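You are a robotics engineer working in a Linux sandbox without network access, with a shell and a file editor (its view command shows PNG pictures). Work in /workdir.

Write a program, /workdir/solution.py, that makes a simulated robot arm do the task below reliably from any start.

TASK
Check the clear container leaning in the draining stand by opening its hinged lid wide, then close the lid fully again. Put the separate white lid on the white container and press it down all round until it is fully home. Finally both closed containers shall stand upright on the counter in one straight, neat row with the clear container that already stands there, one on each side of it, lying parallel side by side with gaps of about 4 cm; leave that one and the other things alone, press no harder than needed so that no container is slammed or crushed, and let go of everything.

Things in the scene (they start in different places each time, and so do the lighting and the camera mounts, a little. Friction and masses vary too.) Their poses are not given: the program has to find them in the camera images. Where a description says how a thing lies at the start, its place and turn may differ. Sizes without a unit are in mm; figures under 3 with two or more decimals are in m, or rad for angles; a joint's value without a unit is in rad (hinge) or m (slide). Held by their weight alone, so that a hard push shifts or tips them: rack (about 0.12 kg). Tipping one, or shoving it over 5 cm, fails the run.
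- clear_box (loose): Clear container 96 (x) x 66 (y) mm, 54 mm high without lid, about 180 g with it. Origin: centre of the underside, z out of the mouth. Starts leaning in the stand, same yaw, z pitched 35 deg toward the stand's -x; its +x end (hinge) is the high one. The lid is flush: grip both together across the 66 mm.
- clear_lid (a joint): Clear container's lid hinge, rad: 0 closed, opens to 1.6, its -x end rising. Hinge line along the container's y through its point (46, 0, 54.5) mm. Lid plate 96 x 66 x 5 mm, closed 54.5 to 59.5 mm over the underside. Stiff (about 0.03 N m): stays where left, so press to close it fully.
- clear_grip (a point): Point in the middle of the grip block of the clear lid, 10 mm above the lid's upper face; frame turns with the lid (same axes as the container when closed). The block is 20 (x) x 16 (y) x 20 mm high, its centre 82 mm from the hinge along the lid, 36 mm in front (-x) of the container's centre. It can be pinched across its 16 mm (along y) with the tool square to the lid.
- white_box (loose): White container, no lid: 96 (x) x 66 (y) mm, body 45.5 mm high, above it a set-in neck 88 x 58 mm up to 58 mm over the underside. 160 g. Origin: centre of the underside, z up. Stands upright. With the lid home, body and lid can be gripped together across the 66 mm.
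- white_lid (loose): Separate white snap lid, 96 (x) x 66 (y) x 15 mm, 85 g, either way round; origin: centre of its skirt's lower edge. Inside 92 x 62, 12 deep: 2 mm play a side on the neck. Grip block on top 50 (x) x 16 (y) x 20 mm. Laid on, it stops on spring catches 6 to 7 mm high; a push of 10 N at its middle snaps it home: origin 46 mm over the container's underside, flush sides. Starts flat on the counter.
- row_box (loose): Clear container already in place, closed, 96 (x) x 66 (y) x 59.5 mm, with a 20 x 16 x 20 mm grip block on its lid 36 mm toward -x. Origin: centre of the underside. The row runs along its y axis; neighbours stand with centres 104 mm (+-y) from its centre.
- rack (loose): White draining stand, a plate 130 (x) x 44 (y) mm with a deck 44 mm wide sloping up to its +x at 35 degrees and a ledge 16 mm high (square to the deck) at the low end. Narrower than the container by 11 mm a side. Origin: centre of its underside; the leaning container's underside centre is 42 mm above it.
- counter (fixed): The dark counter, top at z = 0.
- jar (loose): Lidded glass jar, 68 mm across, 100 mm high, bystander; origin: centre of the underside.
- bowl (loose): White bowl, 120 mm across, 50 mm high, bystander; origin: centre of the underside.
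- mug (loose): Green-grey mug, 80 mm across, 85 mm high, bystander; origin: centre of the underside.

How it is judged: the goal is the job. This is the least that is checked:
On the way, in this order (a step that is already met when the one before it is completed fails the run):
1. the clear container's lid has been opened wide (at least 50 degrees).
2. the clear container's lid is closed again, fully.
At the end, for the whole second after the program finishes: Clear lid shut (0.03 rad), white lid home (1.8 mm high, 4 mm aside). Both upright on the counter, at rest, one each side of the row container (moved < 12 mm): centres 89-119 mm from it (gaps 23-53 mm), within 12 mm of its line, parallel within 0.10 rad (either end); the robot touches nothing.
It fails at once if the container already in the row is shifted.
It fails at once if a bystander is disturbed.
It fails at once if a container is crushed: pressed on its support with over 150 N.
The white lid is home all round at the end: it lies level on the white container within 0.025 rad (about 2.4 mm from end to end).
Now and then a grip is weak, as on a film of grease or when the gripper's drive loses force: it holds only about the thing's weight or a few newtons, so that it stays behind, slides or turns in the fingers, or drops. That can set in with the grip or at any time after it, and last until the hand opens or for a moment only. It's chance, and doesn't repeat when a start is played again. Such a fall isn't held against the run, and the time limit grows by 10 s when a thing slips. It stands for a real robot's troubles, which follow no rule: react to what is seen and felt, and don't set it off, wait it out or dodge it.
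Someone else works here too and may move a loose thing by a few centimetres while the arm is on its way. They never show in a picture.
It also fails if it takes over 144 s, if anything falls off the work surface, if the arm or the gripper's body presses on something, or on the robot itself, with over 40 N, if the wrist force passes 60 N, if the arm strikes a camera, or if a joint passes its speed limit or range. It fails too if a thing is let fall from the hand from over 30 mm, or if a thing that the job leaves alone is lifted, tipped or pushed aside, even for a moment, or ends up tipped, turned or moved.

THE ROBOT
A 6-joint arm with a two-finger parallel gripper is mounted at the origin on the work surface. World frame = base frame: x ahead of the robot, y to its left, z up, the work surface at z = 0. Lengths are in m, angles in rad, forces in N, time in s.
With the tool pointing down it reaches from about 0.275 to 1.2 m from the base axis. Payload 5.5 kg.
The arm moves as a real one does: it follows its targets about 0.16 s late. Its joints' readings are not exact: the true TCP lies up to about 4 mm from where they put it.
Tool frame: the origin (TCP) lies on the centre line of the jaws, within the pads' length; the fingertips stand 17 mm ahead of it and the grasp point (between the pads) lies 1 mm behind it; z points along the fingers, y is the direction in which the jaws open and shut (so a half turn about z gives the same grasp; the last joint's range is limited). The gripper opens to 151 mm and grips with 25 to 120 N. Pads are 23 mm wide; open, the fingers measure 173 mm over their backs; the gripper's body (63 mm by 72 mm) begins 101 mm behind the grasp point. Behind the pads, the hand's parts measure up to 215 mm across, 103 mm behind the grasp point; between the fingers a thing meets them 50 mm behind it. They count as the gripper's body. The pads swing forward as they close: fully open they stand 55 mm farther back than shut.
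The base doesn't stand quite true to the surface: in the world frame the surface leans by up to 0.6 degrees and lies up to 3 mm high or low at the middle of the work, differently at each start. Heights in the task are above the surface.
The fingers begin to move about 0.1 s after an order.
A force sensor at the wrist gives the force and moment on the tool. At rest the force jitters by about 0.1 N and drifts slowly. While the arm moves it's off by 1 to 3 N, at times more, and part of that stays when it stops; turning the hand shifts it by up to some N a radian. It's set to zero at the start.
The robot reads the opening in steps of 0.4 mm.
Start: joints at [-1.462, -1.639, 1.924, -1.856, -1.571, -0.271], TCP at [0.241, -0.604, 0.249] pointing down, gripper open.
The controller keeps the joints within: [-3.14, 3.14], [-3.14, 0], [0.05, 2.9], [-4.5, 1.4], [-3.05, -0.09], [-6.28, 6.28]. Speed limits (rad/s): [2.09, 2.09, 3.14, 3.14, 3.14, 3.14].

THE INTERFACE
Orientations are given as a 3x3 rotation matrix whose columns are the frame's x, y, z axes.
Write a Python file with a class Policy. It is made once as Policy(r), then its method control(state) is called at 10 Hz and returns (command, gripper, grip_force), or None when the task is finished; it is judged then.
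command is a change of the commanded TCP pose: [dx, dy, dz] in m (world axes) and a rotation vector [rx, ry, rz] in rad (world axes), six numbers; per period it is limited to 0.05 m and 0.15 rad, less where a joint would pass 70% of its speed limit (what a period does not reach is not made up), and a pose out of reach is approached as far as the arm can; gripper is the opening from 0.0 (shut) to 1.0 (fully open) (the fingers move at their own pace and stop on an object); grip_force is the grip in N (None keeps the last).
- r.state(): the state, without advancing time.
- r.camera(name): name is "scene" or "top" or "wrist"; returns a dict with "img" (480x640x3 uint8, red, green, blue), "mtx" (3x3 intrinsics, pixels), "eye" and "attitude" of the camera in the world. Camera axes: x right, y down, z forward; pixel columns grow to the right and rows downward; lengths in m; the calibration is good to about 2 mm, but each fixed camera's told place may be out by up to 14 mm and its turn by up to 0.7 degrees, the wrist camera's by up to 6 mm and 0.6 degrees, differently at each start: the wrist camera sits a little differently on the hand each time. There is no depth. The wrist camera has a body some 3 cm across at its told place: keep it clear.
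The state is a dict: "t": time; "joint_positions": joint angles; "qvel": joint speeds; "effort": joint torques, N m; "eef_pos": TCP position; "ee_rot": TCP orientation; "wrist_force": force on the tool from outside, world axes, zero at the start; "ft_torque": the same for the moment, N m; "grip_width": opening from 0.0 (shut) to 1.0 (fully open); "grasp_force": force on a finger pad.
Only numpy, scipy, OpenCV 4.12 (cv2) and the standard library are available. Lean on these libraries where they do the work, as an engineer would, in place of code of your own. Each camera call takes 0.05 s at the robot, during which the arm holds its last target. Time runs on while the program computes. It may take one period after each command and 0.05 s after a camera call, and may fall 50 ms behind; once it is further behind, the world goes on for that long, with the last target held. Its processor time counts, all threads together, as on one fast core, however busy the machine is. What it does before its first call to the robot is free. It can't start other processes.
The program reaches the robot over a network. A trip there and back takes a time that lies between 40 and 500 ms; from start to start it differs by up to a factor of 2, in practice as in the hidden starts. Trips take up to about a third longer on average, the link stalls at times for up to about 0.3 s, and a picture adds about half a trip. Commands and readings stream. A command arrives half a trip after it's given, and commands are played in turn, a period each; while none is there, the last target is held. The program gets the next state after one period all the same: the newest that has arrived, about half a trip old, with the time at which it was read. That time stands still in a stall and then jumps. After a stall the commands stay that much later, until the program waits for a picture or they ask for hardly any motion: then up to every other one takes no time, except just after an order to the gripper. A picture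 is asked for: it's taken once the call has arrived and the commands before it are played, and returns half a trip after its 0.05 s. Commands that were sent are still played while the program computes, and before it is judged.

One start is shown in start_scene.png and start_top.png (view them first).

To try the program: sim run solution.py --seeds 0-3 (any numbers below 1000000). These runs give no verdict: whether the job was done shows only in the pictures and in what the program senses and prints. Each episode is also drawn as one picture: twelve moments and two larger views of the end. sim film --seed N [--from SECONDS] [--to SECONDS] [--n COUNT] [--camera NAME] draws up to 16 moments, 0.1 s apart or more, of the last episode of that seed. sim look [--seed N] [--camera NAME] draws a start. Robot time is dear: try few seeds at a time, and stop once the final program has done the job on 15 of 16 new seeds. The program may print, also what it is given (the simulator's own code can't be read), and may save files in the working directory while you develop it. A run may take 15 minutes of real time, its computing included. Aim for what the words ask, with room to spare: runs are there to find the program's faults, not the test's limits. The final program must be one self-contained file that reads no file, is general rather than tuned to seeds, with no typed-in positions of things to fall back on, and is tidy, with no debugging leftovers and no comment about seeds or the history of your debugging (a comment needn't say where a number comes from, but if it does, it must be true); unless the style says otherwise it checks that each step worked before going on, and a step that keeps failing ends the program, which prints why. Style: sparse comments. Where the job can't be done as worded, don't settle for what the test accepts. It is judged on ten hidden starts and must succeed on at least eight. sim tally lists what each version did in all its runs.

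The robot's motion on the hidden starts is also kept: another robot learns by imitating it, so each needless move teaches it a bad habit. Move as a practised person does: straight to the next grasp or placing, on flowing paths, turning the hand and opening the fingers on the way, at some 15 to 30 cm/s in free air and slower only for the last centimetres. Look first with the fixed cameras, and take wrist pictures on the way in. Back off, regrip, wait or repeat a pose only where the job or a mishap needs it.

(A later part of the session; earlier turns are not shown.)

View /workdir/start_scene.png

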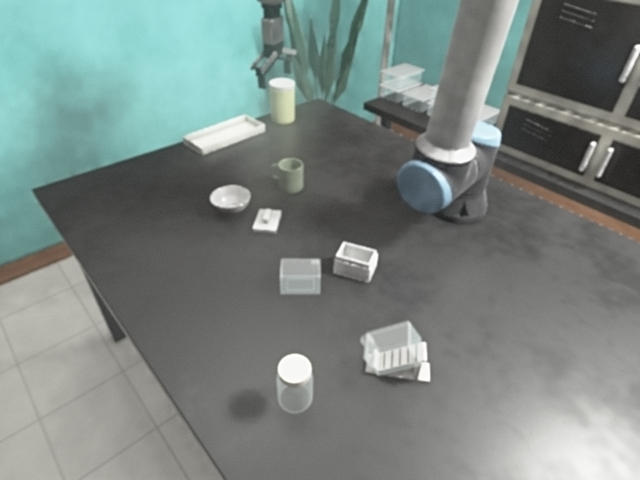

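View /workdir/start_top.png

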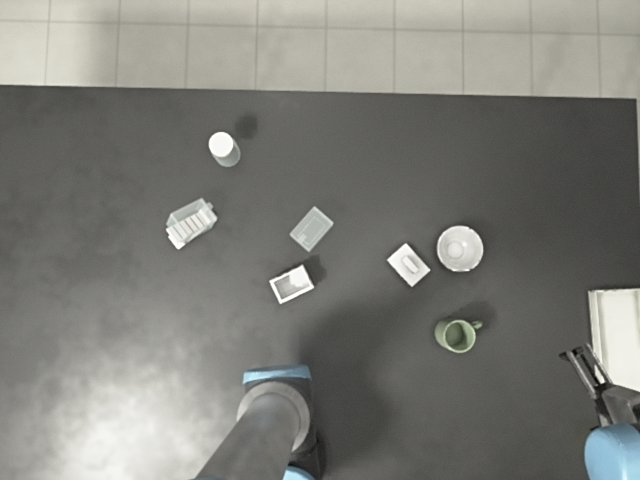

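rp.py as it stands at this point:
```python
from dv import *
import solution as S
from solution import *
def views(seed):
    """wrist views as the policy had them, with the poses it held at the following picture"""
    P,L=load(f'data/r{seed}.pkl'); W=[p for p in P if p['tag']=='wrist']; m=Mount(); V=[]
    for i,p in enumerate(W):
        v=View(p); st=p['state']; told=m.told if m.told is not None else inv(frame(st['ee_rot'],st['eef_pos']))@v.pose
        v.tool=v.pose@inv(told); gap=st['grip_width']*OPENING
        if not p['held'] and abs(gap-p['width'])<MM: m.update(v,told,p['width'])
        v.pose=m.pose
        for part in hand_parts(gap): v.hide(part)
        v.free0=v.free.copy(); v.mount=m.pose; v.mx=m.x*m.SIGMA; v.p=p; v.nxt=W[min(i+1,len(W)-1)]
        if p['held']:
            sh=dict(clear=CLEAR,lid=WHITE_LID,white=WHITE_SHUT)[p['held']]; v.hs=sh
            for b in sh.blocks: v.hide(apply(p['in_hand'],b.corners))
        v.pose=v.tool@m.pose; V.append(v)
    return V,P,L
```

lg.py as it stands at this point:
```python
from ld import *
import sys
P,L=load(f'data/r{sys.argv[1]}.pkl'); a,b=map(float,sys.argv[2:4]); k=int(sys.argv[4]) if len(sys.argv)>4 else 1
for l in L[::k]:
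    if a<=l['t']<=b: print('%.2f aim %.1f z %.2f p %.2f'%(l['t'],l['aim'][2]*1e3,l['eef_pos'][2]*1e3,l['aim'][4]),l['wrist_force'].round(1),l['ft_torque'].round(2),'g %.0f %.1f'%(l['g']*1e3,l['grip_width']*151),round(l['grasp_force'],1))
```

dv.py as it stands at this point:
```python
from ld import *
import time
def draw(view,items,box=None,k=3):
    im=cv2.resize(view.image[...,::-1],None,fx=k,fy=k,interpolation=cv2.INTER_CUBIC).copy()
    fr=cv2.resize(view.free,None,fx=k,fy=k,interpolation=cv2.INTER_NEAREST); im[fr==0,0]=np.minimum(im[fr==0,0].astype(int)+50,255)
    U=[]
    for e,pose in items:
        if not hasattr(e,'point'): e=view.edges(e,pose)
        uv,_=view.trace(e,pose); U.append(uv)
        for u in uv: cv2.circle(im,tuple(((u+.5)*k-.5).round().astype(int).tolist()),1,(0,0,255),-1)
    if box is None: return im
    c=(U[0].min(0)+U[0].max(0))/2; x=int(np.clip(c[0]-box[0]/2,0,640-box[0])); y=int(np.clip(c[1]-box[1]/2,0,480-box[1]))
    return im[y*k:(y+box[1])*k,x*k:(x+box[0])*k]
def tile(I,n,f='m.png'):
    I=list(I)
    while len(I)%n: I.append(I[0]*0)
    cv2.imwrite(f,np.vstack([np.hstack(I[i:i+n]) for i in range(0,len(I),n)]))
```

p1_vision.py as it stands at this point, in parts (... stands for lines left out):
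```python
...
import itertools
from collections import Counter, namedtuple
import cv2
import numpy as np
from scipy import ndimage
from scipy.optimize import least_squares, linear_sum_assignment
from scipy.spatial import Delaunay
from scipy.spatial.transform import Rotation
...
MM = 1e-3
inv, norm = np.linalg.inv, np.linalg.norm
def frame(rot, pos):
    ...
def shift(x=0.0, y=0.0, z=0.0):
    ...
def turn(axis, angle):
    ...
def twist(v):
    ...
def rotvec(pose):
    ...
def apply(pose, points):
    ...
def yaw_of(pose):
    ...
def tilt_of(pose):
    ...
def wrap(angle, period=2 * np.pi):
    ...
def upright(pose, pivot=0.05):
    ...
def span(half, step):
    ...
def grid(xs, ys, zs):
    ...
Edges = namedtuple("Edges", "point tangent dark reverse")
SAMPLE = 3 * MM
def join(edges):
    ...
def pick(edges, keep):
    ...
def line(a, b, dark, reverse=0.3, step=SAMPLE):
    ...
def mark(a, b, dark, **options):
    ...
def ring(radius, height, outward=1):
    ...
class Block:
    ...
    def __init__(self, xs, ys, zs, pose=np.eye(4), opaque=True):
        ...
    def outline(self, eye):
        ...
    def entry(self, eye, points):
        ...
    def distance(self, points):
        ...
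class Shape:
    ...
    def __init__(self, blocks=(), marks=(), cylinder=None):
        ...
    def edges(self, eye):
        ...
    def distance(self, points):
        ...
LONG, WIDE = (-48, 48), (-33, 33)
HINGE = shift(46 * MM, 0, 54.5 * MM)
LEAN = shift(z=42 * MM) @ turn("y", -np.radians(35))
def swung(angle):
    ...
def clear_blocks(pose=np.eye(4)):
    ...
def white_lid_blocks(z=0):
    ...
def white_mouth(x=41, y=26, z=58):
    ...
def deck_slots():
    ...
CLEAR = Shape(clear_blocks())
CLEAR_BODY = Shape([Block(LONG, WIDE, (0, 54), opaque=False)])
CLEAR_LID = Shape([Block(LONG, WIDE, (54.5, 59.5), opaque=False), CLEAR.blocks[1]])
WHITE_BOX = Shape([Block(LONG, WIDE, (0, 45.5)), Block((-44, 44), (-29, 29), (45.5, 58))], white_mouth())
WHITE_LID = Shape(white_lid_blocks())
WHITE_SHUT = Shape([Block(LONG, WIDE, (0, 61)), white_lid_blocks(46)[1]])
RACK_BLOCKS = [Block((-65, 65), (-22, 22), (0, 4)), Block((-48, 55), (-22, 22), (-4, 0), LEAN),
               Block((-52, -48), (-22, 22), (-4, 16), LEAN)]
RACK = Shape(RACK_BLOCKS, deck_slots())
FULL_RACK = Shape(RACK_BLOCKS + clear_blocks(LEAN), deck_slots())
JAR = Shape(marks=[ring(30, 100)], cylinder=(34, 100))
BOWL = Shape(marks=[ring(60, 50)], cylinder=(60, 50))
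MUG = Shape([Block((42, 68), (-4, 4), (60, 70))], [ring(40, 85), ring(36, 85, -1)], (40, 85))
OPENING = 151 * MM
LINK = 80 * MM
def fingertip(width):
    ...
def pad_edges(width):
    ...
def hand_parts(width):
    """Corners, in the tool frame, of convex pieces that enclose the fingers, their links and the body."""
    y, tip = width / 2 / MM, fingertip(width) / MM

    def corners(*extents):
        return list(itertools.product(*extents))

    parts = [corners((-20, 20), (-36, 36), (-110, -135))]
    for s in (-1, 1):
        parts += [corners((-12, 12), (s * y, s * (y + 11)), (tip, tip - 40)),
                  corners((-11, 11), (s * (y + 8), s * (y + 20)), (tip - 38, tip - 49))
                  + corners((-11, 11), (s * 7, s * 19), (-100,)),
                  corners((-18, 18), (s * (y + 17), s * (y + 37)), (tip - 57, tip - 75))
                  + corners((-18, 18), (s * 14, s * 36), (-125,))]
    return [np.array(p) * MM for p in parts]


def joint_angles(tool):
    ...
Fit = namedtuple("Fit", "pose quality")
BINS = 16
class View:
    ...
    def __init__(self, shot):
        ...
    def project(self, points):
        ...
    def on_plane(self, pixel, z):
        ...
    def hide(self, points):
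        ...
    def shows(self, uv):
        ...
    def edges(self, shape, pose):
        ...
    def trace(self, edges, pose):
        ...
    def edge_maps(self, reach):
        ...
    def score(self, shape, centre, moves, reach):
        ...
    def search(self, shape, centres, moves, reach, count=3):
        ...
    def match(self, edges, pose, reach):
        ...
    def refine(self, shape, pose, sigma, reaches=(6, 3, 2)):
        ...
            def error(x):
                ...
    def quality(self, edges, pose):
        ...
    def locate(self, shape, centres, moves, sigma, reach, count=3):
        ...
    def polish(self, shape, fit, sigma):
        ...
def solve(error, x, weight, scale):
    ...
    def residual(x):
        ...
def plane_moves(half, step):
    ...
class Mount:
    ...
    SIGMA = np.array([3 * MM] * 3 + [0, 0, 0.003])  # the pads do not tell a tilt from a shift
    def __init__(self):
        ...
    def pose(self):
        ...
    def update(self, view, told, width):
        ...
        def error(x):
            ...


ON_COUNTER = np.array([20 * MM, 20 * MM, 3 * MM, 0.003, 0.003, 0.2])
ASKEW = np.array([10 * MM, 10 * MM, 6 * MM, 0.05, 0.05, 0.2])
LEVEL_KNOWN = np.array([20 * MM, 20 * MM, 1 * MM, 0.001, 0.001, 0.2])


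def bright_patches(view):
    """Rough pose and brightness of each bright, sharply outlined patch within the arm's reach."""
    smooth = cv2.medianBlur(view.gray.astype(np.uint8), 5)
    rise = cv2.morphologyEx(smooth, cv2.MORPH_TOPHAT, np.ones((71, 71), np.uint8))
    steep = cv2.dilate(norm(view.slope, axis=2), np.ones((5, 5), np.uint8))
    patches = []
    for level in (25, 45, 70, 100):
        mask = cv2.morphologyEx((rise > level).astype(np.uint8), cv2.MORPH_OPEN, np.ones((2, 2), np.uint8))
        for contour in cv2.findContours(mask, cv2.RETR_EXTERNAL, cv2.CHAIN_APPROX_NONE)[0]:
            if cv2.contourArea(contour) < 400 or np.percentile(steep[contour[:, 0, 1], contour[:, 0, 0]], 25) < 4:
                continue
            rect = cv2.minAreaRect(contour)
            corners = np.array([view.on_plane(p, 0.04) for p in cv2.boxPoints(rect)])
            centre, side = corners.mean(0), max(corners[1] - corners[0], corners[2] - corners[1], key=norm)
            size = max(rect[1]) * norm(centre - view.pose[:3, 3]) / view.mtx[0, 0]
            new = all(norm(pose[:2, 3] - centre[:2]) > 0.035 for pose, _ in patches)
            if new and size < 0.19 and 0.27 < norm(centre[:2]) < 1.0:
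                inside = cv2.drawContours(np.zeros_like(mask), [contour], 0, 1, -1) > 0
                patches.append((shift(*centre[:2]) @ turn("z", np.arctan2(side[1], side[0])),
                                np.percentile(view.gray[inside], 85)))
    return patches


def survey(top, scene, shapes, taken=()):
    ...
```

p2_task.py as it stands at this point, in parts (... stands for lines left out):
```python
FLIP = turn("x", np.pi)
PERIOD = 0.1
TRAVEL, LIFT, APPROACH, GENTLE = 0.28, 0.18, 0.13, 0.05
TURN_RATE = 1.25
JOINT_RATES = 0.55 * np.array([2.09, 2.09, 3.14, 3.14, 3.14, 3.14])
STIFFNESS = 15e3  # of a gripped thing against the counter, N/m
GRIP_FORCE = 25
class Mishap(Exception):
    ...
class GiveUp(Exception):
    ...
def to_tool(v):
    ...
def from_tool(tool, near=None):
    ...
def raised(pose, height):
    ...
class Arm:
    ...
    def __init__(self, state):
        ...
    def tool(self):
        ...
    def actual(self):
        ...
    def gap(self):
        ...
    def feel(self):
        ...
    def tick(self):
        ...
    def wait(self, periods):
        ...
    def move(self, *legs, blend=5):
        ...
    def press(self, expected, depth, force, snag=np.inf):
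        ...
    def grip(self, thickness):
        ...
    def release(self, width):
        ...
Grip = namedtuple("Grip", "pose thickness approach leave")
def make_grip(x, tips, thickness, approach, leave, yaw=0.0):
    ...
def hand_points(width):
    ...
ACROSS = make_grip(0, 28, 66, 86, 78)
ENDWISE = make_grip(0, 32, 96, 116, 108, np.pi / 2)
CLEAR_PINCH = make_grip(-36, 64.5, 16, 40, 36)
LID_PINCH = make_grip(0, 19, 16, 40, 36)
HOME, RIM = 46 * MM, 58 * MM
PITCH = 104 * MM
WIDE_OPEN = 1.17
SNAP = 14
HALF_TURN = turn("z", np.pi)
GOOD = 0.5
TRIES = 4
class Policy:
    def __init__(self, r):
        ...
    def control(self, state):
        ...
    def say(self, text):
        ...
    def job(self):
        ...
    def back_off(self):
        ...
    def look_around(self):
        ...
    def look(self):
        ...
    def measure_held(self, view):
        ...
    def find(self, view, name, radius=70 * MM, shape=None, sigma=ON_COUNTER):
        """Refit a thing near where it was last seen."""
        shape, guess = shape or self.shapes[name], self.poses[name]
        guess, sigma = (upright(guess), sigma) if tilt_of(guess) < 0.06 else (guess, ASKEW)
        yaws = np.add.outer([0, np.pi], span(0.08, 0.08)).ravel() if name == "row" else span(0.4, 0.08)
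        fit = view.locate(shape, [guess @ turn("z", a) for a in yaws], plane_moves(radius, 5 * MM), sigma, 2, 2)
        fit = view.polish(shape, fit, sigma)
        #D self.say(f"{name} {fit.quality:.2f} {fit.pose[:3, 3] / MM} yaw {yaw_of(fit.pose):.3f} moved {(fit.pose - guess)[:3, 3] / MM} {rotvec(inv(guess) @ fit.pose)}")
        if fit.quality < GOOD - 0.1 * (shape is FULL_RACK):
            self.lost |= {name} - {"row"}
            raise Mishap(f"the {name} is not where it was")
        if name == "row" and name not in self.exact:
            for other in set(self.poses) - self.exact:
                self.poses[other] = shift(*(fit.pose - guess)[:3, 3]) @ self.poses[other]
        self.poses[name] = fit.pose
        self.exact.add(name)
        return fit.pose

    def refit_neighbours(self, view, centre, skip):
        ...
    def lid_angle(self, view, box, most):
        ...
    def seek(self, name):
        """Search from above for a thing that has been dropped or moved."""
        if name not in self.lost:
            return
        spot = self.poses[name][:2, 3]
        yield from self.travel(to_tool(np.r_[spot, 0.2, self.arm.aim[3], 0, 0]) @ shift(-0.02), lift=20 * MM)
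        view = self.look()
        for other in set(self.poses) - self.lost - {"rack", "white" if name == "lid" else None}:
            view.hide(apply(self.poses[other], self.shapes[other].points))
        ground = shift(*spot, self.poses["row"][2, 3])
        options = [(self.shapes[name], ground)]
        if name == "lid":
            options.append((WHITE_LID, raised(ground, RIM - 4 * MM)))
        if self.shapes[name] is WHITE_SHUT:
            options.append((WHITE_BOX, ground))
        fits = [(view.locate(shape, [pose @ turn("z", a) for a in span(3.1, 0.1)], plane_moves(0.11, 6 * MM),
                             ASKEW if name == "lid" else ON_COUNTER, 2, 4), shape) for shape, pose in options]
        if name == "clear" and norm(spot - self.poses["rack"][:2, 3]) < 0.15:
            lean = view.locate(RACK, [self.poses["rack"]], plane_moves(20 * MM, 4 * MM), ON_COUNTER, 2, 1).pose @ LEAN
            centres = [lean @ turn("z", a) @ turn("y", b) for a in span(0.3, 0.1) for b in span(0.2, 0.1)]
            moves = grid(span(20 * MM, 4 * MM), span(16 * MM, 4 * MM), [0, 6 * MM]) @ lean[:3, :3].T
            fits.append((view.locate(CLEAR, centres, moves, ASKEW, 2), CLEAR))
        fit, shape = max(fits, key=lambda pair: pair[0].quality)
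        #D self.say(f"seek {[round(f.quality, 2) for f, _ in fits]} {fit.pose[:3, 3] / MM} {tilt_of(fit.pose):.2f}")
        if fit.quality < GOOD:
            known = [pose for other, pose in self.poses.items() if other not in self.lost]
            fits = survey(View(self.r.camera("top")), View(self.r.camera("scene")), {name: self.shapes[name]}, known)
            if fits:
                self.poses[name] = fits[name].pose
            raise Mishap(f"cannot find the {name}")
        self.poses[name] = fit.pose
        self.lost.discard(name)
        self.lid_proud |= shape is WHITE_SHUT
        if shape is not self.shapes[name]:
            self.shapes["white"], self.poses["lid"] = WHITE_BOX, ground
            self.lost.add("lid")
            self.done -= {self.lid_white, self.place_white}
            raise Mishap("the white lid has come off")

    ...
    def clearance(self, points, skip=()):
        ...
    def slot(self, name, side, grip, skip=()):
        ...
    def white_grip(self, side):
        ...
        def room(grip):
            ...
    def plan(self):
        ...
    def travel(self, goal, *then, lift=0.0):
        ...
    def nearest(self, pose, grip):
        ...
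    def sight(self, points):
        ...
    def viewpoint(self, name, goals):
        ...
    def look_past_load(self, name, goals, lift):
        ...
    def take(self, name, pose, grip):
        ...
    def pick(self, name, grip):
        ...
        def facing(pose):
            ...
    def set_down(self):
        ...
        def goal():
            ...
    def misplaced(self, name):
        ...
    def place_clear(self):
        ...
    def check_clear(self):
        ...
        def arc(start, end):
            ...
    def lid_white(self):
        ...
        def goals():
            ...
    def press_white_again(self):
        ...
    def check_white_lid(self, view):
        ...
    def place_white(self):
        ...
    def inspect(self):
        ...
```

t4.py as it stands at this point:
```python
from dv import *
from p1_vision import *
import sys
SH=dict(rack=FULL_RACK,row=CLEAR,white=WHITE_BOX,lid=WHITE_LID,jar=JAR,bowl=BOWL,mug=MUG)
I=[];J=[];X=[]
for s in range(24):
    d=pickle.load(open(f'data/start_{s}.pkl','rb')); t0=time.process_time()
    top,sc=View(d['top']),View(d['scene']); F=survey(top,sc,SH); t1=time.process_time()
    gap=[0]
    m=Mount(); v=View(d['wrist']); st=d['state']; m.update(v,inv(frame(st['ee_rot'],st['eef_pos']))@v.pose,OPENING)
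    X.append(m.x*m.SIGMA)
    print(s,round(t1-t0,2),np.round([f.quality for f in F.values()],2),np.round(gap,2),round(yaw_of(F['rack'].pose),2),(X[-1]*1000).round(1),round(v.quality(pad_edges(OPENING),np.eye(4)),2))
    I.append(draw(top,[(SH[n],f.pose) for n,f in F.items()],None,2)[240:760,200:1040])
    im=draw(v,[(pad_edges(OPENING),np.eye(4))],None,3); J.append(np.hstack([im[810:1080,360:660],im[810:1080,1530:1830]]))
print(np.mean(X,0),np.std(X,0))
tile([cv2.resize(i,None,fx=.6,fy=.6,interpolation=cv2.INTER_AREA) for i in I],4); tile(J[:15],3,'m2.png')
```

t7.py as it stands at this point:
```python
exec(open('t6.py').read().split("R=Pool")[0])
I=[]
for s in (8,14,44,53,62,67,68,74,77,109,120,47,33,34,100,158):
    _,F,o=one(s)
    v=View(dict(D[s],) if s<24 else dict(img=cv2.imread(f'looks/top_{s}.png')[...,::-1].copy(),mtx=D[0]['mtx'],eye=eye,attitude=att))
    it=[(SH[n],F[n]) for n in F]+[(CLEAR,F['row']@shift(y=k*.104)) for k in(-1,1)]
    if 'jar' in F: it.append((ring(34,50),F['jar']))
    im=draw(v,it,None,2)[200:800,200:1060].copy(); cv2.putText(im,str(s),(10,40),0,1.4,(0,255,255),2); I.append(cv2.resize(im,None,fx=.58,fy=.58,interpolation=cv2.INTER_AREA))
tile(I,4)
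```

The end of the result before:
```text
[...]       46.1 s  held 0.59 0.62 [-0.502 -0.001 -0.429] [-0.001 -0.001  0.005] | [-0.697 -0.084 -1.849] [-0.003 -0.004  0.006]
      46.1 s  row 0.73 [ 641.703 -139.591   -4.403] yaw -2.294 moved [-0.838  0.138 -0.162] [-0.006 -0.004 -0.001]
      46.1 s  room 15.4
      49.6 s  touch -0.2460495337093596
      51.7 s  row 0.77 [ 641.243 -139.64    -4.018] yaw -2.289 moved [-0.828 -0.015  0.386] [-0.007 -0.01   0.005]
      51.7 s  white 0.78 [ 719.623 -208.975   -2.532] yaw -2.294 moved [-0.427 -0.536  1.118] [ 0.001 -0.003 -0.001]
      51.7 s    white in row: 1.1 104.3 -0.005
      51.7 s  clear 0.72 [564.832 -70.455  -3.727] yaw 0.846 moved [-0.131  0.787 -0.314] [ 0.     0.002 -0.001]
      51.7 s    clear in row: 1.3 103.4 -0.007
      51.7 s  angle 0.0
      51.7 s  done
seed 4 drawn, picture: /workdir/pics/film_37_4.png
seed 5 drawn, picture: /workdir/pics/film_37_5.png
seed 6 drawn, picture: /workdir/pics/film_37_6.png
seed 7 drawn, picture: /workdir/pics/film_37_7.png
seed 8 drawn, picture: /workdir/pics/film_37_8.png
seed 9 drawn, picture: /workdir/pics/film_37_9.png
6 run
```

```bash
cd /workdir; cat > t12.py <<'E'
from rp import *
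I=[]
for s,k in ((4,2),(8,2),(9,2),(6,5),(7,5),(7,7)):
    V,P,L=views(s); v=V[k]; v.free=v.free0; v.pose=v.mount
    I.append(draw(v,[(v.hs,v.p['in_hand'])],(220,280),3))
tile(I,3)
d=pickle.load(open('data/start_4.pkl','rb'))
for n in('top','scene'):
    for p,b in bright_patches(View(d[n])): print(n,p[:2,3],yaw_of(p),b)
E
python3 t12.py
```

View /workdir/m.png

```text
top [ 0.3444 -0.4554] -1.56380973924449 176.41138
top [ 0.4917 -0.0971] -0.8455069212411651 224.15866
top [ 0.5135 -0.2678] -1.5658338267212328 244.0552
top [0.5236 0.2157] -1.186015845801542 218.30286
top [ 0.5352 -0.4311] -1.5661719575503326 241.395
top [ 0.6031 -0.1557] -1.8935652927001316 173.1713
top [0.7863 0.1392] -2.671714598477586 248.10835
scene [0.7771 0.1294] 0.9369873644363438 247.49013
scene [0.5075 0.2104] 0.7546137987655053 237.9865
scene [ 0.4963 -0.097 ] -2.2928643770721626 247.1055
scene [ 0.577  -0.1957] 1.0449023280355667 246.1691
scene [ 0.531  -0.4522] 1.4324232744789482 247.02786
scene [ 0.3421 -0.4901] 0.8901390285714406 211.77135
scene [ 0.5366 -0.2705] 2.938143593131033 249.18695
```

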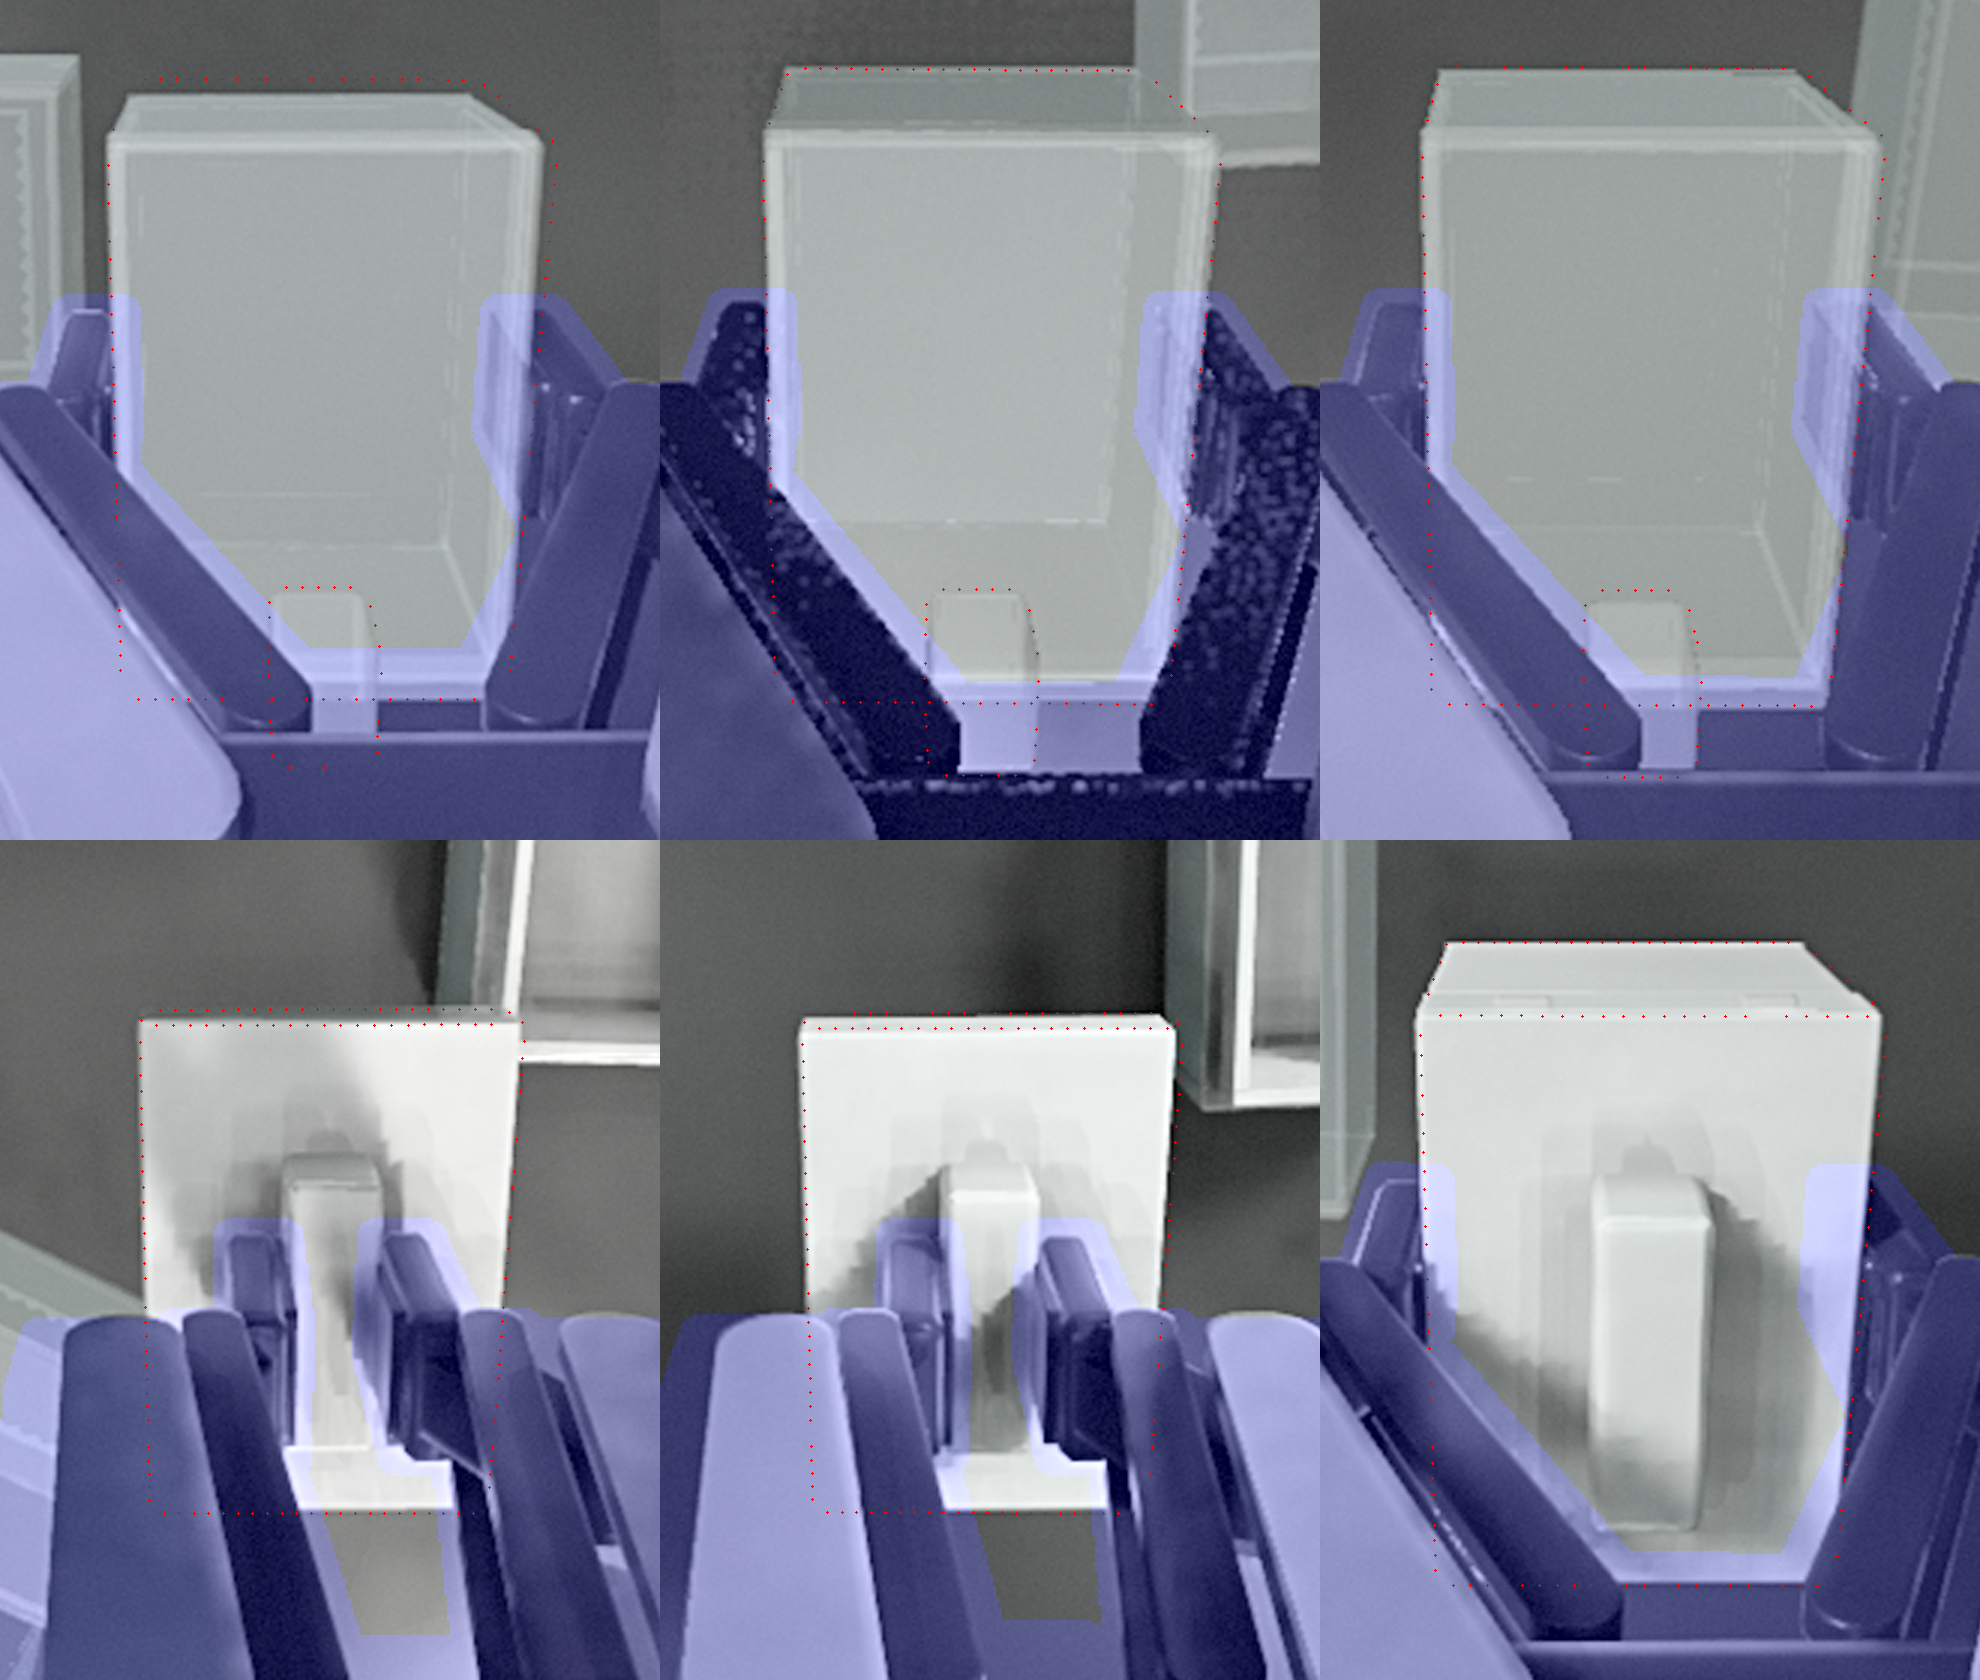

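```bash
cd /workdir; python3 lg.py 4 7.9 10.2; cat > t13.py <<'E'
from rp import *
V,P,L=views(4); v=V[1]; r=V[2].p['poses']['rack']
f=v.polish(CLEAR,v.refine(CLEAR,r@LEAN,ASKEW),ASKEW); print(f.quality,(inv(r@LEAN)@f.pose)[:3,3],rotvec(inv(r@LEAN)@f.pose),[x.mx*1e3 for x in V])
tile([draw(v,[(FULL_RACK,r)],(300,260),4)],1)
E
python3 t13.py
```

View /workdir/m.png

```text
7.90 aim 78.4 z 134.99 p -0.61 [3.  1.6 0.7] [-1.61 -0.8  -0.  ] g 86 86.1 0.0
8.02 aim 75.1 z 126.65 p -0.61 [1.8 1.  1.2] [-1.62 -0.82 -0.02] g 86 86.1 0.0
8.10 aim 73.6 z 119.21 p -0.61 [ 2.  -0.1 -0.7] [-1.64 -0.83 -0.02] g 86 86.1 0.0
8.24 aim 73.1 z 106.33 p -0.61 [2.4 0.9 0.3] [-1.62 -0.81 -0.02] g 86 86.1 0.0
8.32 aim 73.1 z 100.32 p -0.61 [2.8 1.8 0.1] [-1.63 -0.84 -0.02] g 0 86.1 0.0
8.42 aim 73.1 z 92.31 p -0.61 [ 0.6  1.1 -0.3] [-1.62 -0.83 -0.  ] g 0 86.1 0.0
8.55 aim 73.1 z 83.13 p -0.61 [ 1.1  1.2 -0.8] [-1.63 -0.83 -0.02] g 0 86.1 0.0
8.65 aim 73.1 z 78.31 p -0.61 [ 2.3  0.9 -0.5] [-1.64 -0.8  -0.02] g 0 86.1 0.0
8.74 aim 73.1 z 75.58 p -0.61 [ 2.   1.2 -0.6] [-1.63 -0.81 -0.01] g 0 86.1 0.0
8.85 aim 73.1 z 73.95 p -0.61 [ 1.8  1.1 -0.2] [-1.64 -0.82 -0.02] g 0 86.1 0.0
8.93 aim 73.1 z 73.42 p -0.61 [ 2.2  1.1 -0.1] [-1.64 -0.81 -0.02] g 0 78.4 0.0
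9.03 aim 75.5 z 73.32 p -0.61 [3.7 0.2 9.1] [-0.1  -0.08 -0.15] g 0 65.6 25.2
9.13 aim 82.1 z 73.39 p -0.61 [ 1.1 -0.2  7.3] [-0.66  0.34  0.32] g 0 65.6 26.6
9.25 aim 92.1 z 73.39 p -0.61 [ 0.9 -0.3  7.6] [-0.65  0.44  0.35] g 0 65.6 26.6
9.35 aim 103.5 z 73.39 p -0.60 [ 0.7 -0.4  7.7] [-0.64  0.45  0.37] g 0 65.6 26.6
9.44 aim 113.6 z 73.39 p -0.58 [ 1.  -0.4  7.6] [-0.64  0.45  0.36] g 0 65.6 26.6
9.53 aim 120.4 z 73.40 p -0.54 [ 1.2 -0.3  6.8] [-0.74  0.28  0.3 ] g 0 65.6 26.6
9.63 aim 124.9 z 73.99 p -0.51 [ 2.4  1.  -2.5] [-2.16 -1.04 -0.01] g 0 65.6 27.3
9.72 aim 128.9 z 76.45 p -0.47 [ 2.2  1.2 -2.2] [-2.12 -1.04 -0.01] g 0 65.6 27.3
9.85 aim 132.9 z 85.22 p -0.43 [ 1.6  0.7 -2.4] [-2.02 -1.01 -0.03] g 0 65.6 29.4
9.94 aim 136.8 z 93.95 p -0.39 [ 2.5  1.5 -2. ] [-1.92 -0.96 -0.03] g 0 65.6 29.4
10.04 aim 140.8 z 104.12 p -0.35 [-0.4  1.3 -3.2] [-1.81 -0.85 -0.01] g 0 65.6 29.4
10.13 aim 144.8 z 112.27 p -0.31 [ 1.8  2.3 -1.5] [-1.77 -0.78 -0.  ] g 0 65.6 29.4
0.7060313426591706 [-0.0006  0.0002 -0.0001] [0.0051 0.0124 0.0005] [array([ 1.2187,  2.6157, -2.8354,  0.    ,  0.    ,  0.8536]), array([ 1.1269,  2.7271, -2.8601,  0.    ,  0.    , -0.8659]), array([ 1.1269,  2.7271, -2.8601,  0.    ,  0.    , -0.8659]), array([ 1.1269,  2.7271, -2.8601,  0.    ,  0.    , -0.8659]), array([ 1.0896,  2.7261, -2.8493,  0.    ,  0.    , -1.4936]), array([ 1.16  ,  2.6211, -2.7992,  0.    ,  0.    , -0.3627]), array([ 1.1081,  2.7108, -2.8557,  0.    ,  0.    , -1.2192]), array([ 1.16  ,  2.6086, -2.811 ,  0.    ,  0.    , -0.3056]), array([ 1.16  ,  2.6086, -2.811 ,  0.    ,  0.    , -0.3056]), array([ 1.155 ,  2.6109, -2.8337,  0.    ,  0.    , -0.3744]), array([ 1.155 ,  2.6109, -2.8337,  0.    ,  0.    , -0.3744]), array([ 1.1754,  2.5316, -2.8893,  0.    ,  0.    ,  0.2338])]
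```

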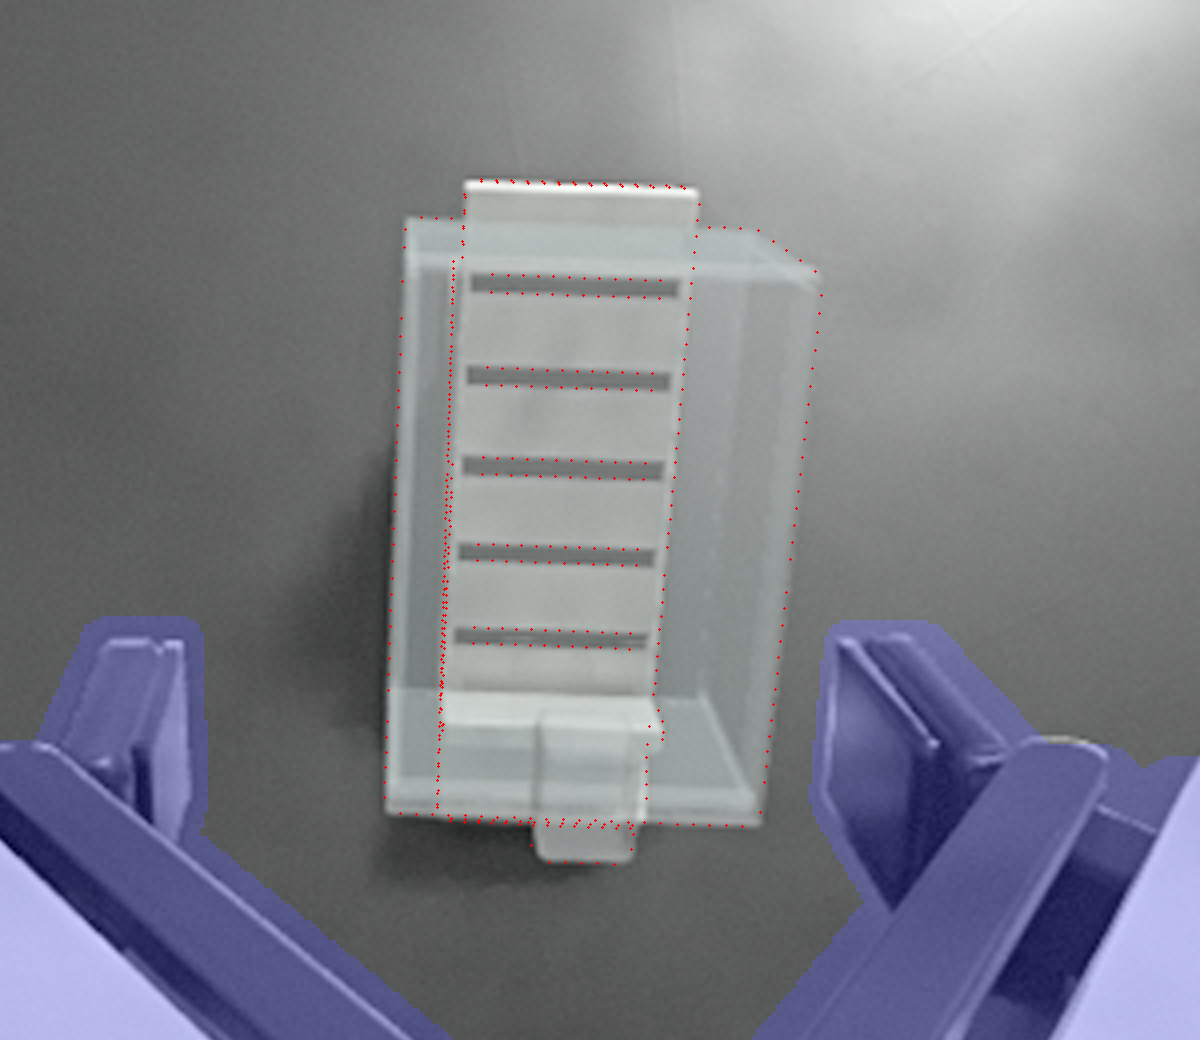

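```bash
cd /workdir; cat > ed.py <<'E'
class Ed:
    def __init__(s,f): s.f=f; s.s=open(f).read()
    def rep(s,a,b):
        assert s.s.count(a)==1,(s.s.count(a),a); s.s=s.s.replace(a,b)
    def between(s,a,b,new):
        i=s.s.index(a); j=s.s.index(b,i) if b else len(s.s); s.s=s.s[:i]+new+s.s[j:]
    def save(s): open(s.f,'w').write(s.s)
E
python3 - <<'E'
from ed import Ed
e=Ed('p1_vision.py')
e.rep("corners((-20, 20), (-36, 36), (-110, -135))","corners((-18, 18), (-36, 36), (-118, -135))")
e.between("def bright_patches",None,'''# Outlines are rough poses of one bright patch, as seen at different thresholds in the view.
Patch = namedtuple("Patch", "view outlines brightness")


def apart(a, b):
    return norm(a[:2, 3] - b[:2, 3])


def bright_patches(view):
    """The bright, sharply outlined patches within the arm's reach."""
    smooth = cv2.medianBlur(view.gray.astype(np.uint8), 5)
    rise = cv2.morphologyEx(smooth, cv2.MORPH_TOPHAT, np.ones((71, 71), np.uint8))
    steep = cv2.dilate(norm(view.slope, axis=2), np.ones((5, 5), np.uint8))
    patches = []
    for level in (25, 45, 70, 100):
        mask = cv2.morphologyEx((rise > level).astype(np.uint8), cv2.MORPH_OPEN, np.ones((2, 2), np.uint8))
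        for contour in cv2.findContours(mask, cv2.RETR_EXTERNAL, cv2.CHAIN_APPROX_NONE)[0]:
            if cv2.contourArea(contour) < 400 or np.percentile(steep[contour[:, 0, 1], contour[:, 0, 0]], 25) < 4:
                continue
            rect = cv2.minAreaRect(contour)
            corners = np.array([view.on_plane(p, 0.04) for p in cv2.boxPoints(rect)])
            centre, side = corners.mean(0), max(corners[1] - corners[0], corners[2] - corners[1], key=norm)
            size = max(rect[1]) * norm(centre - view.pose[:3, 3]) / view.mtx[0, 0]
            if size > 0.19 or not 0.27 < norm(centre[:2]) < 1.0:
                continue
            pose = shift(*centre[:2]) @ turn("z", np.arctan2(side[1], side[0]))
            same = next((p for p in patches if apart(p.outlines[0], pose) < 0.04), None)
            if same is None:
                inside = cv2.drawContours(np.zeros_like(mask), [contour], 0, 1, -1) > 0
                patches.append(Patch(view, [pose], np.percentile(view.gray[inside], 85)))
            elif all(apart(p, pose) > 0.012 or abs(wrap(yaw_of(p) - yaw_of(pose), np.pi)) > 0.15
                     for p in same.outlines):
                same.outlines.append(pose)
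    return patches


def survey(top, scene, shapes, taken=()):
    """Tell the named shapes apart among the bright patches away from the taken poses, using both fixed cameras."""
    patches = bright_patches(top)
    patches += [p for p in bright_patches(scene) if all(apart(p.outlines[0], q.outlines[0]) > 0.08 for q in patches)]
    patches = [p for p in patches if all(apart(p.outlines[0], pose) > 0.05 for pose in taken)]
    merit, found = np.zeros((len(shapes), len(patches))), {}
    near, far = plane_moves(28 * MM, 4 * MM), plane_moves(44 * MM, 4 * MM)
    for (i, shape), (j, patch) in itertools.product(enumerate(shapes.values()), enumerate(patches)):
        white, other = shape in (WHITE_BOX, WHITE_LID, WHITE_SHUT), scene if patch.view is top else top
        if shape.cylinder:
            yaws, outlines = span(2.8, 0.4) if shape.blocks else [0], patch.outlines[:1]
        else:
            spread = 1.5 if patch.view is scene else 0.45 if shape is FULL_RACK else 0.15
            yaws = np.add.outer([0] if white else [0, np.pi], span(spread, 0.15)).ravel()
            outlines = patch.outlines[:4 if patch.view is top else 1]
        centres = [pose @ turn("z", a) for pose in outlines for a in yaws]
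        ranked = [(score + other.score(shape, pose, far, 1).max(), pose)
                  for score, pose in patch.view.search(shape, centres, near, 1, 2)]
        merit[i, j], found[i, j] = max(ranked, key=lambda pair: pair[0])
        merit[i, j] += white * min(patch.brightness, 230) / 250
    names = list(shapes)
    return {names[i]: patches[j].view.refine(shapes[names[i]], found[i, j], LEVEL_KNOWN, (3, 2))
            for i, j in zip(*linear_sum_assignment(-merit))}
''')
e.save()
e=Ed('p2_task.py')
e.rep('''        fit = view.polish(shape, fit, sigma)
''','''        if fit.quality < GOOD and sigma is not ASKEW:
            turned = [guess @ turn("z", a) for a in span(3.1, 0.1)]
            fit = view.locate(shape, turned, plane_moves(radius, 5 * MM), sigma, 2)
        fit = view.polish(shape, fit, sigma)
''')
e.rep('''                             ASKEW if name == "lid" else ON_COUNTER, 2, 4), shape)''','''                             ON_COUNTER, 2, 4), shape)''')
e.rep('''pair[0].quality)
''','''pair[0].quality)
        tilted = view.polish(shape, view.refine(shape, fit.pose, 3 * ASKEW), ASKEW)
        fit = tilted if tilted.quality > fit.quality + 0.12 else fit
''')
e.save()
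E
cat > t14.py <<'E'
from dv import *
from p1_vision import *
from multiprocessing import Pool
SH=dict(rack=FULL_RACK,row=CLEAR,white=WHITE_BOX,lid=WHITE_LID,jar=JAR,bowl=BOWL,mug=MUG)
D=[pickle.load(open(f'data/start_{s}.pkl','rb')) for s in range(24)]
def nom(c): return dict(mtx=D[0][c]['mtx'],eye=np.mean([d[c]['eye'] for d in D],0),attitude=Rotation.from_matrix([d[c]['attitude'] for d in D]).mean().as_matrix())
def one(s):
    t=time.process_time()
    if s<24: a,b=View(D[s]['top']),View(D[s]['scene'])
    else: a=b=View(dict(nom('top'),img=cv2.imread(f'looks/top_{s}.png')[...,::-1].copy()))
    R=survey(a,b,SH); return s,time.process_time()-t,[R[n].quality if n in R else -1 for n in SH]
R=Pool(4).map(one,range(160)); Q=np.array([r[2] for r in R]); print(np.mean([r[1] for r in R[:24]]),np.median(Q,0),Q[:24].min(0))
for s,t,q in R:
    if (np.array(q)<np.median(Q,0)-.22).any(): print(s,np.round(q,2))
E
OMP_NUM_THREADS=1 python3 t14.py
cat > inject.py <<'E'


_Q = Policy
class Policy(_Q):
    n = 0; fired = False; left = 0
    def control(s, st):
        out = super().control(st)
        name, after, length = FAULT
        on = (s.held == name) if name != 'hinge' else (s.lid_ajar and s.arm.holding)
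        s.n = s.n + 1 if on else 0
        if s.n == after and not s.fired:
            s.fired = True; s.left = length; s.w = s.arm.holding + 0.005; print('INJECT', st['t'])
        if out is not None and s.left > 0:
            s.left -= 1; out = (out[0], s.w / OPENING, out[2])
        return out
E
cat > inj.sh <<'E'
#!/bin/bash
# seed name after length
cd /workdir; f=dev_$1.py; (cat p1_vision.py p2_task.py p3_dev.py; echo "FAULT=('$2',$3,$4)"; cat inject.py) | sed "s/#D //" > $f
sim run $f --seeds $1 > out_$1.txt; mv $(grep -o 'data/run_[0-9]*.pkl' out_$1.txt) data/r$1.pkl; rm $f
E
chmod +x inj.sh; ./inj.sh 10 clear 14 4; ./inj.sh 11 hinge 8 5;  cut -c1-150 out_10.txt out_11.txt
```

```text
1.6746018790000001 [0.6958 0.8329 0.7685 0.8422 0.8631 0.9118 0.6101] [0.6149 0.8102 0.6403 0.7811 0.7169 0.7915 0.5591]
29 [0.67 0.8  0.85 0.78 0.85 0.63 0.62]
33 [0.68 0.81 0.81 0.75 0.74 0.66 0.62]
34 [0.73 0.86 0.77 0.91 0.88 0.96 0.31]
47 [0.71 0.84 0.69 0.71 0.7  0.64 0.57]
50 [0.68 0.8  0.85 0.73 0.74 0.65 0.62]
62 [0.74 0.82 0.76 0.88 0.83 0.96 0.32]
64 [0.68 0.74 0.66 0.74 0.89 0.64 0.54]
65 [0.66 0.8  0.66 0.8  0.65 0.67 0.65]
68 [0.54 0.76 0.72 0.8  0.92 0.66 0.57]
74 [-1.    0.75  0.8   0.71  0.86  0.78  0.61]
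100 [ 0.73  0.87  0.86  0.82  0.82  0.92 -1.  ]
101 [0.68 0.82 0.8  0.71 0.72 0.59 0.57]
115 [0.66 0.74 0.82 0.74 0.81 0.66 0.62]
119 [0.74 0.8  0.82 0.77 0.79 0.55 0.59]
121 [ 0.7   0.84  0.78  0.83  0.83  0.93 -1.  ]
124 [-1.    0.8   0.7   0.81  0.91  0.71  0.61]
125 [0.29 0.82 0.83 0.84 0.87 0.89 0.6 ]
136 [ 0.66  0.83  0.73  0.85  0.73  0.83 -1.  ]
141 [0.72 0.78 0.75 0.75 0.76 0.63 0.61]
142 [0.69 0.85 0.8  0.74 0.73 0.65 0.57]
143 [ 0.67  0.83  0.78  0.73  0.73  0.66 -1.  ]
154 [0.72 0.82 0.8  0.81 0.72 0.9  0.24]
158 [0.43 0.79 0.79 0.82 0.93 0.83 0.59]
seed 10: ran (66.84 s, 3.67 s of it while the program computed)
  peaks (forces smoothed over 0.04 s; joint_speed as a share of its limit): {'wrist_N': 19.01, 'joint_speed': 0.49}
  printed:
    data/run_1799219674042744.pkl
       2.0 s  plan 1 False 11.9
       8.5 s  rack 0.83 [563.017 353.423   0.469] yaw 2.304 moved [-0.603 -0.624 -0.63 ] [ 0.    -0.004  0.019]
    INJECT 11.9583
      13.2 s  place_clear: it slipped out of the fingers
      15.8 s  seek [np.float64(0.81), np.float64(0.51)] [595.023 233.092  -1.609] 0.00
      19.3 s  clear 0.81 [594.279 231.126  -0.099] yaw -2.979 moved [-0.872 -1.864  1.51 ] [-0.001 -0.001 -0.   ]
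      24.6 s  held 0.59 0.60 [ 0.243  0.143 -0.247] [-0.001 -0.001 -0.003] | [ 0.262  0.041 -0.51 ] [-0.002 -0.007 -0.003]
      24.6 s  row 0.79 [619.274 -23.142  -2.604] yaw -0.821 moved [ 1.901  0.12  -2.796] [-0.002  0.004  0.007]
      24.6 s    neighbour jar 0.82 [ 1.343  2.661 -0.111]
      24.6 s  room 14.7
      28.3 s  touch 0.6485880367045616
      30.3 s  clear 0.79 [695.539  48.165  -2.818] yaw -0.817 moved [-0.04   0.482 -1.862] [0.001 0.    0.004]
      30.3 s  angle 0.0 0.0
      30.3 s    clear in row: 0.4 104.3 0.004
      37.8 s  shut 0.21121393699513602
      41.3 s  lid 0.80 [ 400.034 -316.602    2.412] yaw -0.215 moved [ 3.151 -4.342  4.093] [-0.     0.003  0.   ]
      46.2 s  held 0.77 0.80 [-0.591  0.551 -2.033] [0.001 0.001 0.003] | [-0.739  0.424  1.511] [0.    0.181 0.005]
      46.2 s  white 0.84 [484.446 -84.891   1.563] yaw -1.613 moved [ 0.793 -2.966  4.279] [-0.009  0.005  0.005]
      54.7 s  home -0.43163824250813665
      56.0 s    lid check [ 0.044 -0.345  0.278] [ 0.015  0.008 -0.002]
      56.0 s  white 0.88 [485.275 -85.075   2.221] yaw 1.527 moved [0.302 0.152 0.661] [ 0.003  0.002 -0.001]
      59.8 s  held 0.76 0.77 [-0.359  0.195 -1.121] [ 0.001  0.005 -0.001] | [-0.408  0.211 -1.313] [ 0.001  0.006 -0.001]
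      59.8 s  row 0.81 [620.589 -25.107  -1.522] yaw -0.825 moved [ 1.093 -1.886  1.082] [ 0.004  0.002 -0.004]
      59.8 s  room 15.4
      62.9 s  touch 1.2828555167507387
      65.1 s  row 0.82 [619.656 -24.962  -0.896] yaw -0.822 moved [-0.839  0.346  0.626] [-0.002  0.     0.002]
      65.1 s  white 0.85 [544.047 -95.762   1.127] yaw 2.318 moved [-0.07   0.133  0.367] [ 0.001 -0.     0.001]
      65.1 s    white in row: 0.4 103.7 -0.001
      65.1 s  clear 0.80 [697.177  45.924  -1.173] yaw -0.820 moved [ 1.683 -2.197  1.644] [ 0.     0.    -0.003]
      65.1 s    clear in row: 0.8 105.0 0.002
      65.1 s  angle 0.0
      65.1 s  done
seed 10 drawn, picture: /workdir/pics/film_38_10.png
1 run
seed 11: ran (64.73 s, 2.09 s of it while the program computed)
  peaks (forces smoothed over 0.04 s; joint_speed as a share of its limit): {'wrist_N': 19.28, 'joint_speed': 0.51}
  printed:
    data/run_1799219775537205.pkl
       1.9 s  plan 1 False 15.4
       7.7 s  rack 0.69 [472.3   390.222  -6.34 ] yaw 2.212 moved [20.752  6.557 -6.819] [-0.022  0.005 -0.01 ]
      13.8 s  held 0.61 0.63 [-0.405  0.533 -0.543] [ 0.004  0.    -0.002] | [-0.443  0.673 -0.607] [ 0.006  0.001 -0.003]
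      13.8 s  row 0.78 [ 618.04  -186.582   -4.772] yaw 0.821 moved [18.345 -0.528 -5.512] [-0.002 -0.003  3.136]
      13.8 s  room 15.3
      17.7 s  touch -0.18830299713298165
      19.8 s  clear 0.83 [ 693.938 -257.517   -4.527] yaw 0.823 moved [-0.15  -0.141 -0.566] [-0.001 -0.001  0.002]
      19.8 s  angle 0.0 0.0
      19.8 s    clear in row: 0.2 104.0 0.002
    INJECT 21.8583
      23.1 s  check_clear: it slipped out of the fingers
      26.5 s  clear 0.72 [ 694.861 -255.374   -2.232] yaw 0.811 moved [1.014 2.149 2.295] [-0.001  0.002 -0.012]
      26.5 s  angle 0.345 0.0
      26.5 s    clear in row: 2.0 103.2 -0.010
      35.1 s  shut -0.3493063447486122
      38.0 s  lid 0.74 [ 348.318 -355.606    1.089] yaw -1.238 moved [-3.03   1.504  5.453] [-0.     0.002  0.004]
      42.2 s  held 0.79 0.80 [-1.174  0.12  -3.795] [0.002 0.003 0.002] | [-1.653 -0.115 -0.999] [0.    0.189 0.004]
      42.2 s  the lid has slid 4 mm in the fingers
      42.2 s  white 0.69 [477.26  -79.544  -1.659] yaw -1.066 moved [-1.056  1.478  4.233] [0.007 0.001 0.001]
      51.1 s  home -1.015508013724381
      52.2 s    lid check [-0.718 -0.507 -1.872] [-0.017  0.009 -0.   ]
      52.2 s  white 0.89 [477.735 -80.436  -3.352] yaw 2.075 moved [ 0.802 -0.674 -1.693] [-0.001  0.006 -0.001]
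      56.4 s  held 0.72 0.75 [-0.566  0.529 -0.688] [-0.001  0.009  0.001] | [-0.679  0.505 -0.567] [-0.001  0.017  0.001]
      56.4 s  row 0.75 [ 617.84  -186.464   -3.944] yaw -2.327 moved [-0.162  0.011  0.828] [-0.     0.009  3.136]
      56.4 s  room 15.4
      60.8 s  touch -0.8740679269643586
      63.0 s  row 0.82 [ 617.956 -186.276   -3.999] yaw -2.320 moved [ 0.321 -0.001 -0.055] [ 0.004 -0.     0.006]
      63.0 s  white 0.75 [ 542.918 -116.265   -2.967] yaw 0.817 moved [ 0.967 -1.319  0.852] [ 0.001 -0.     0.002]
      63.0 s    white in row: 0.1 102.4 -0.004
      63.0 s  clear 0.71 [ 695.094 -255.778    1.038] yaw 0.820 moved [ 0.175 -0.516  3.269] [ 0.    -0.     0.009]
      63.0 s    clear in row: 1.7 104.0 -0.002
      63.0 s  angle 0.0
      63.0 s  done
seed 11 drawn, picture: /workdir/pics/film_39_11.png
1 run
```

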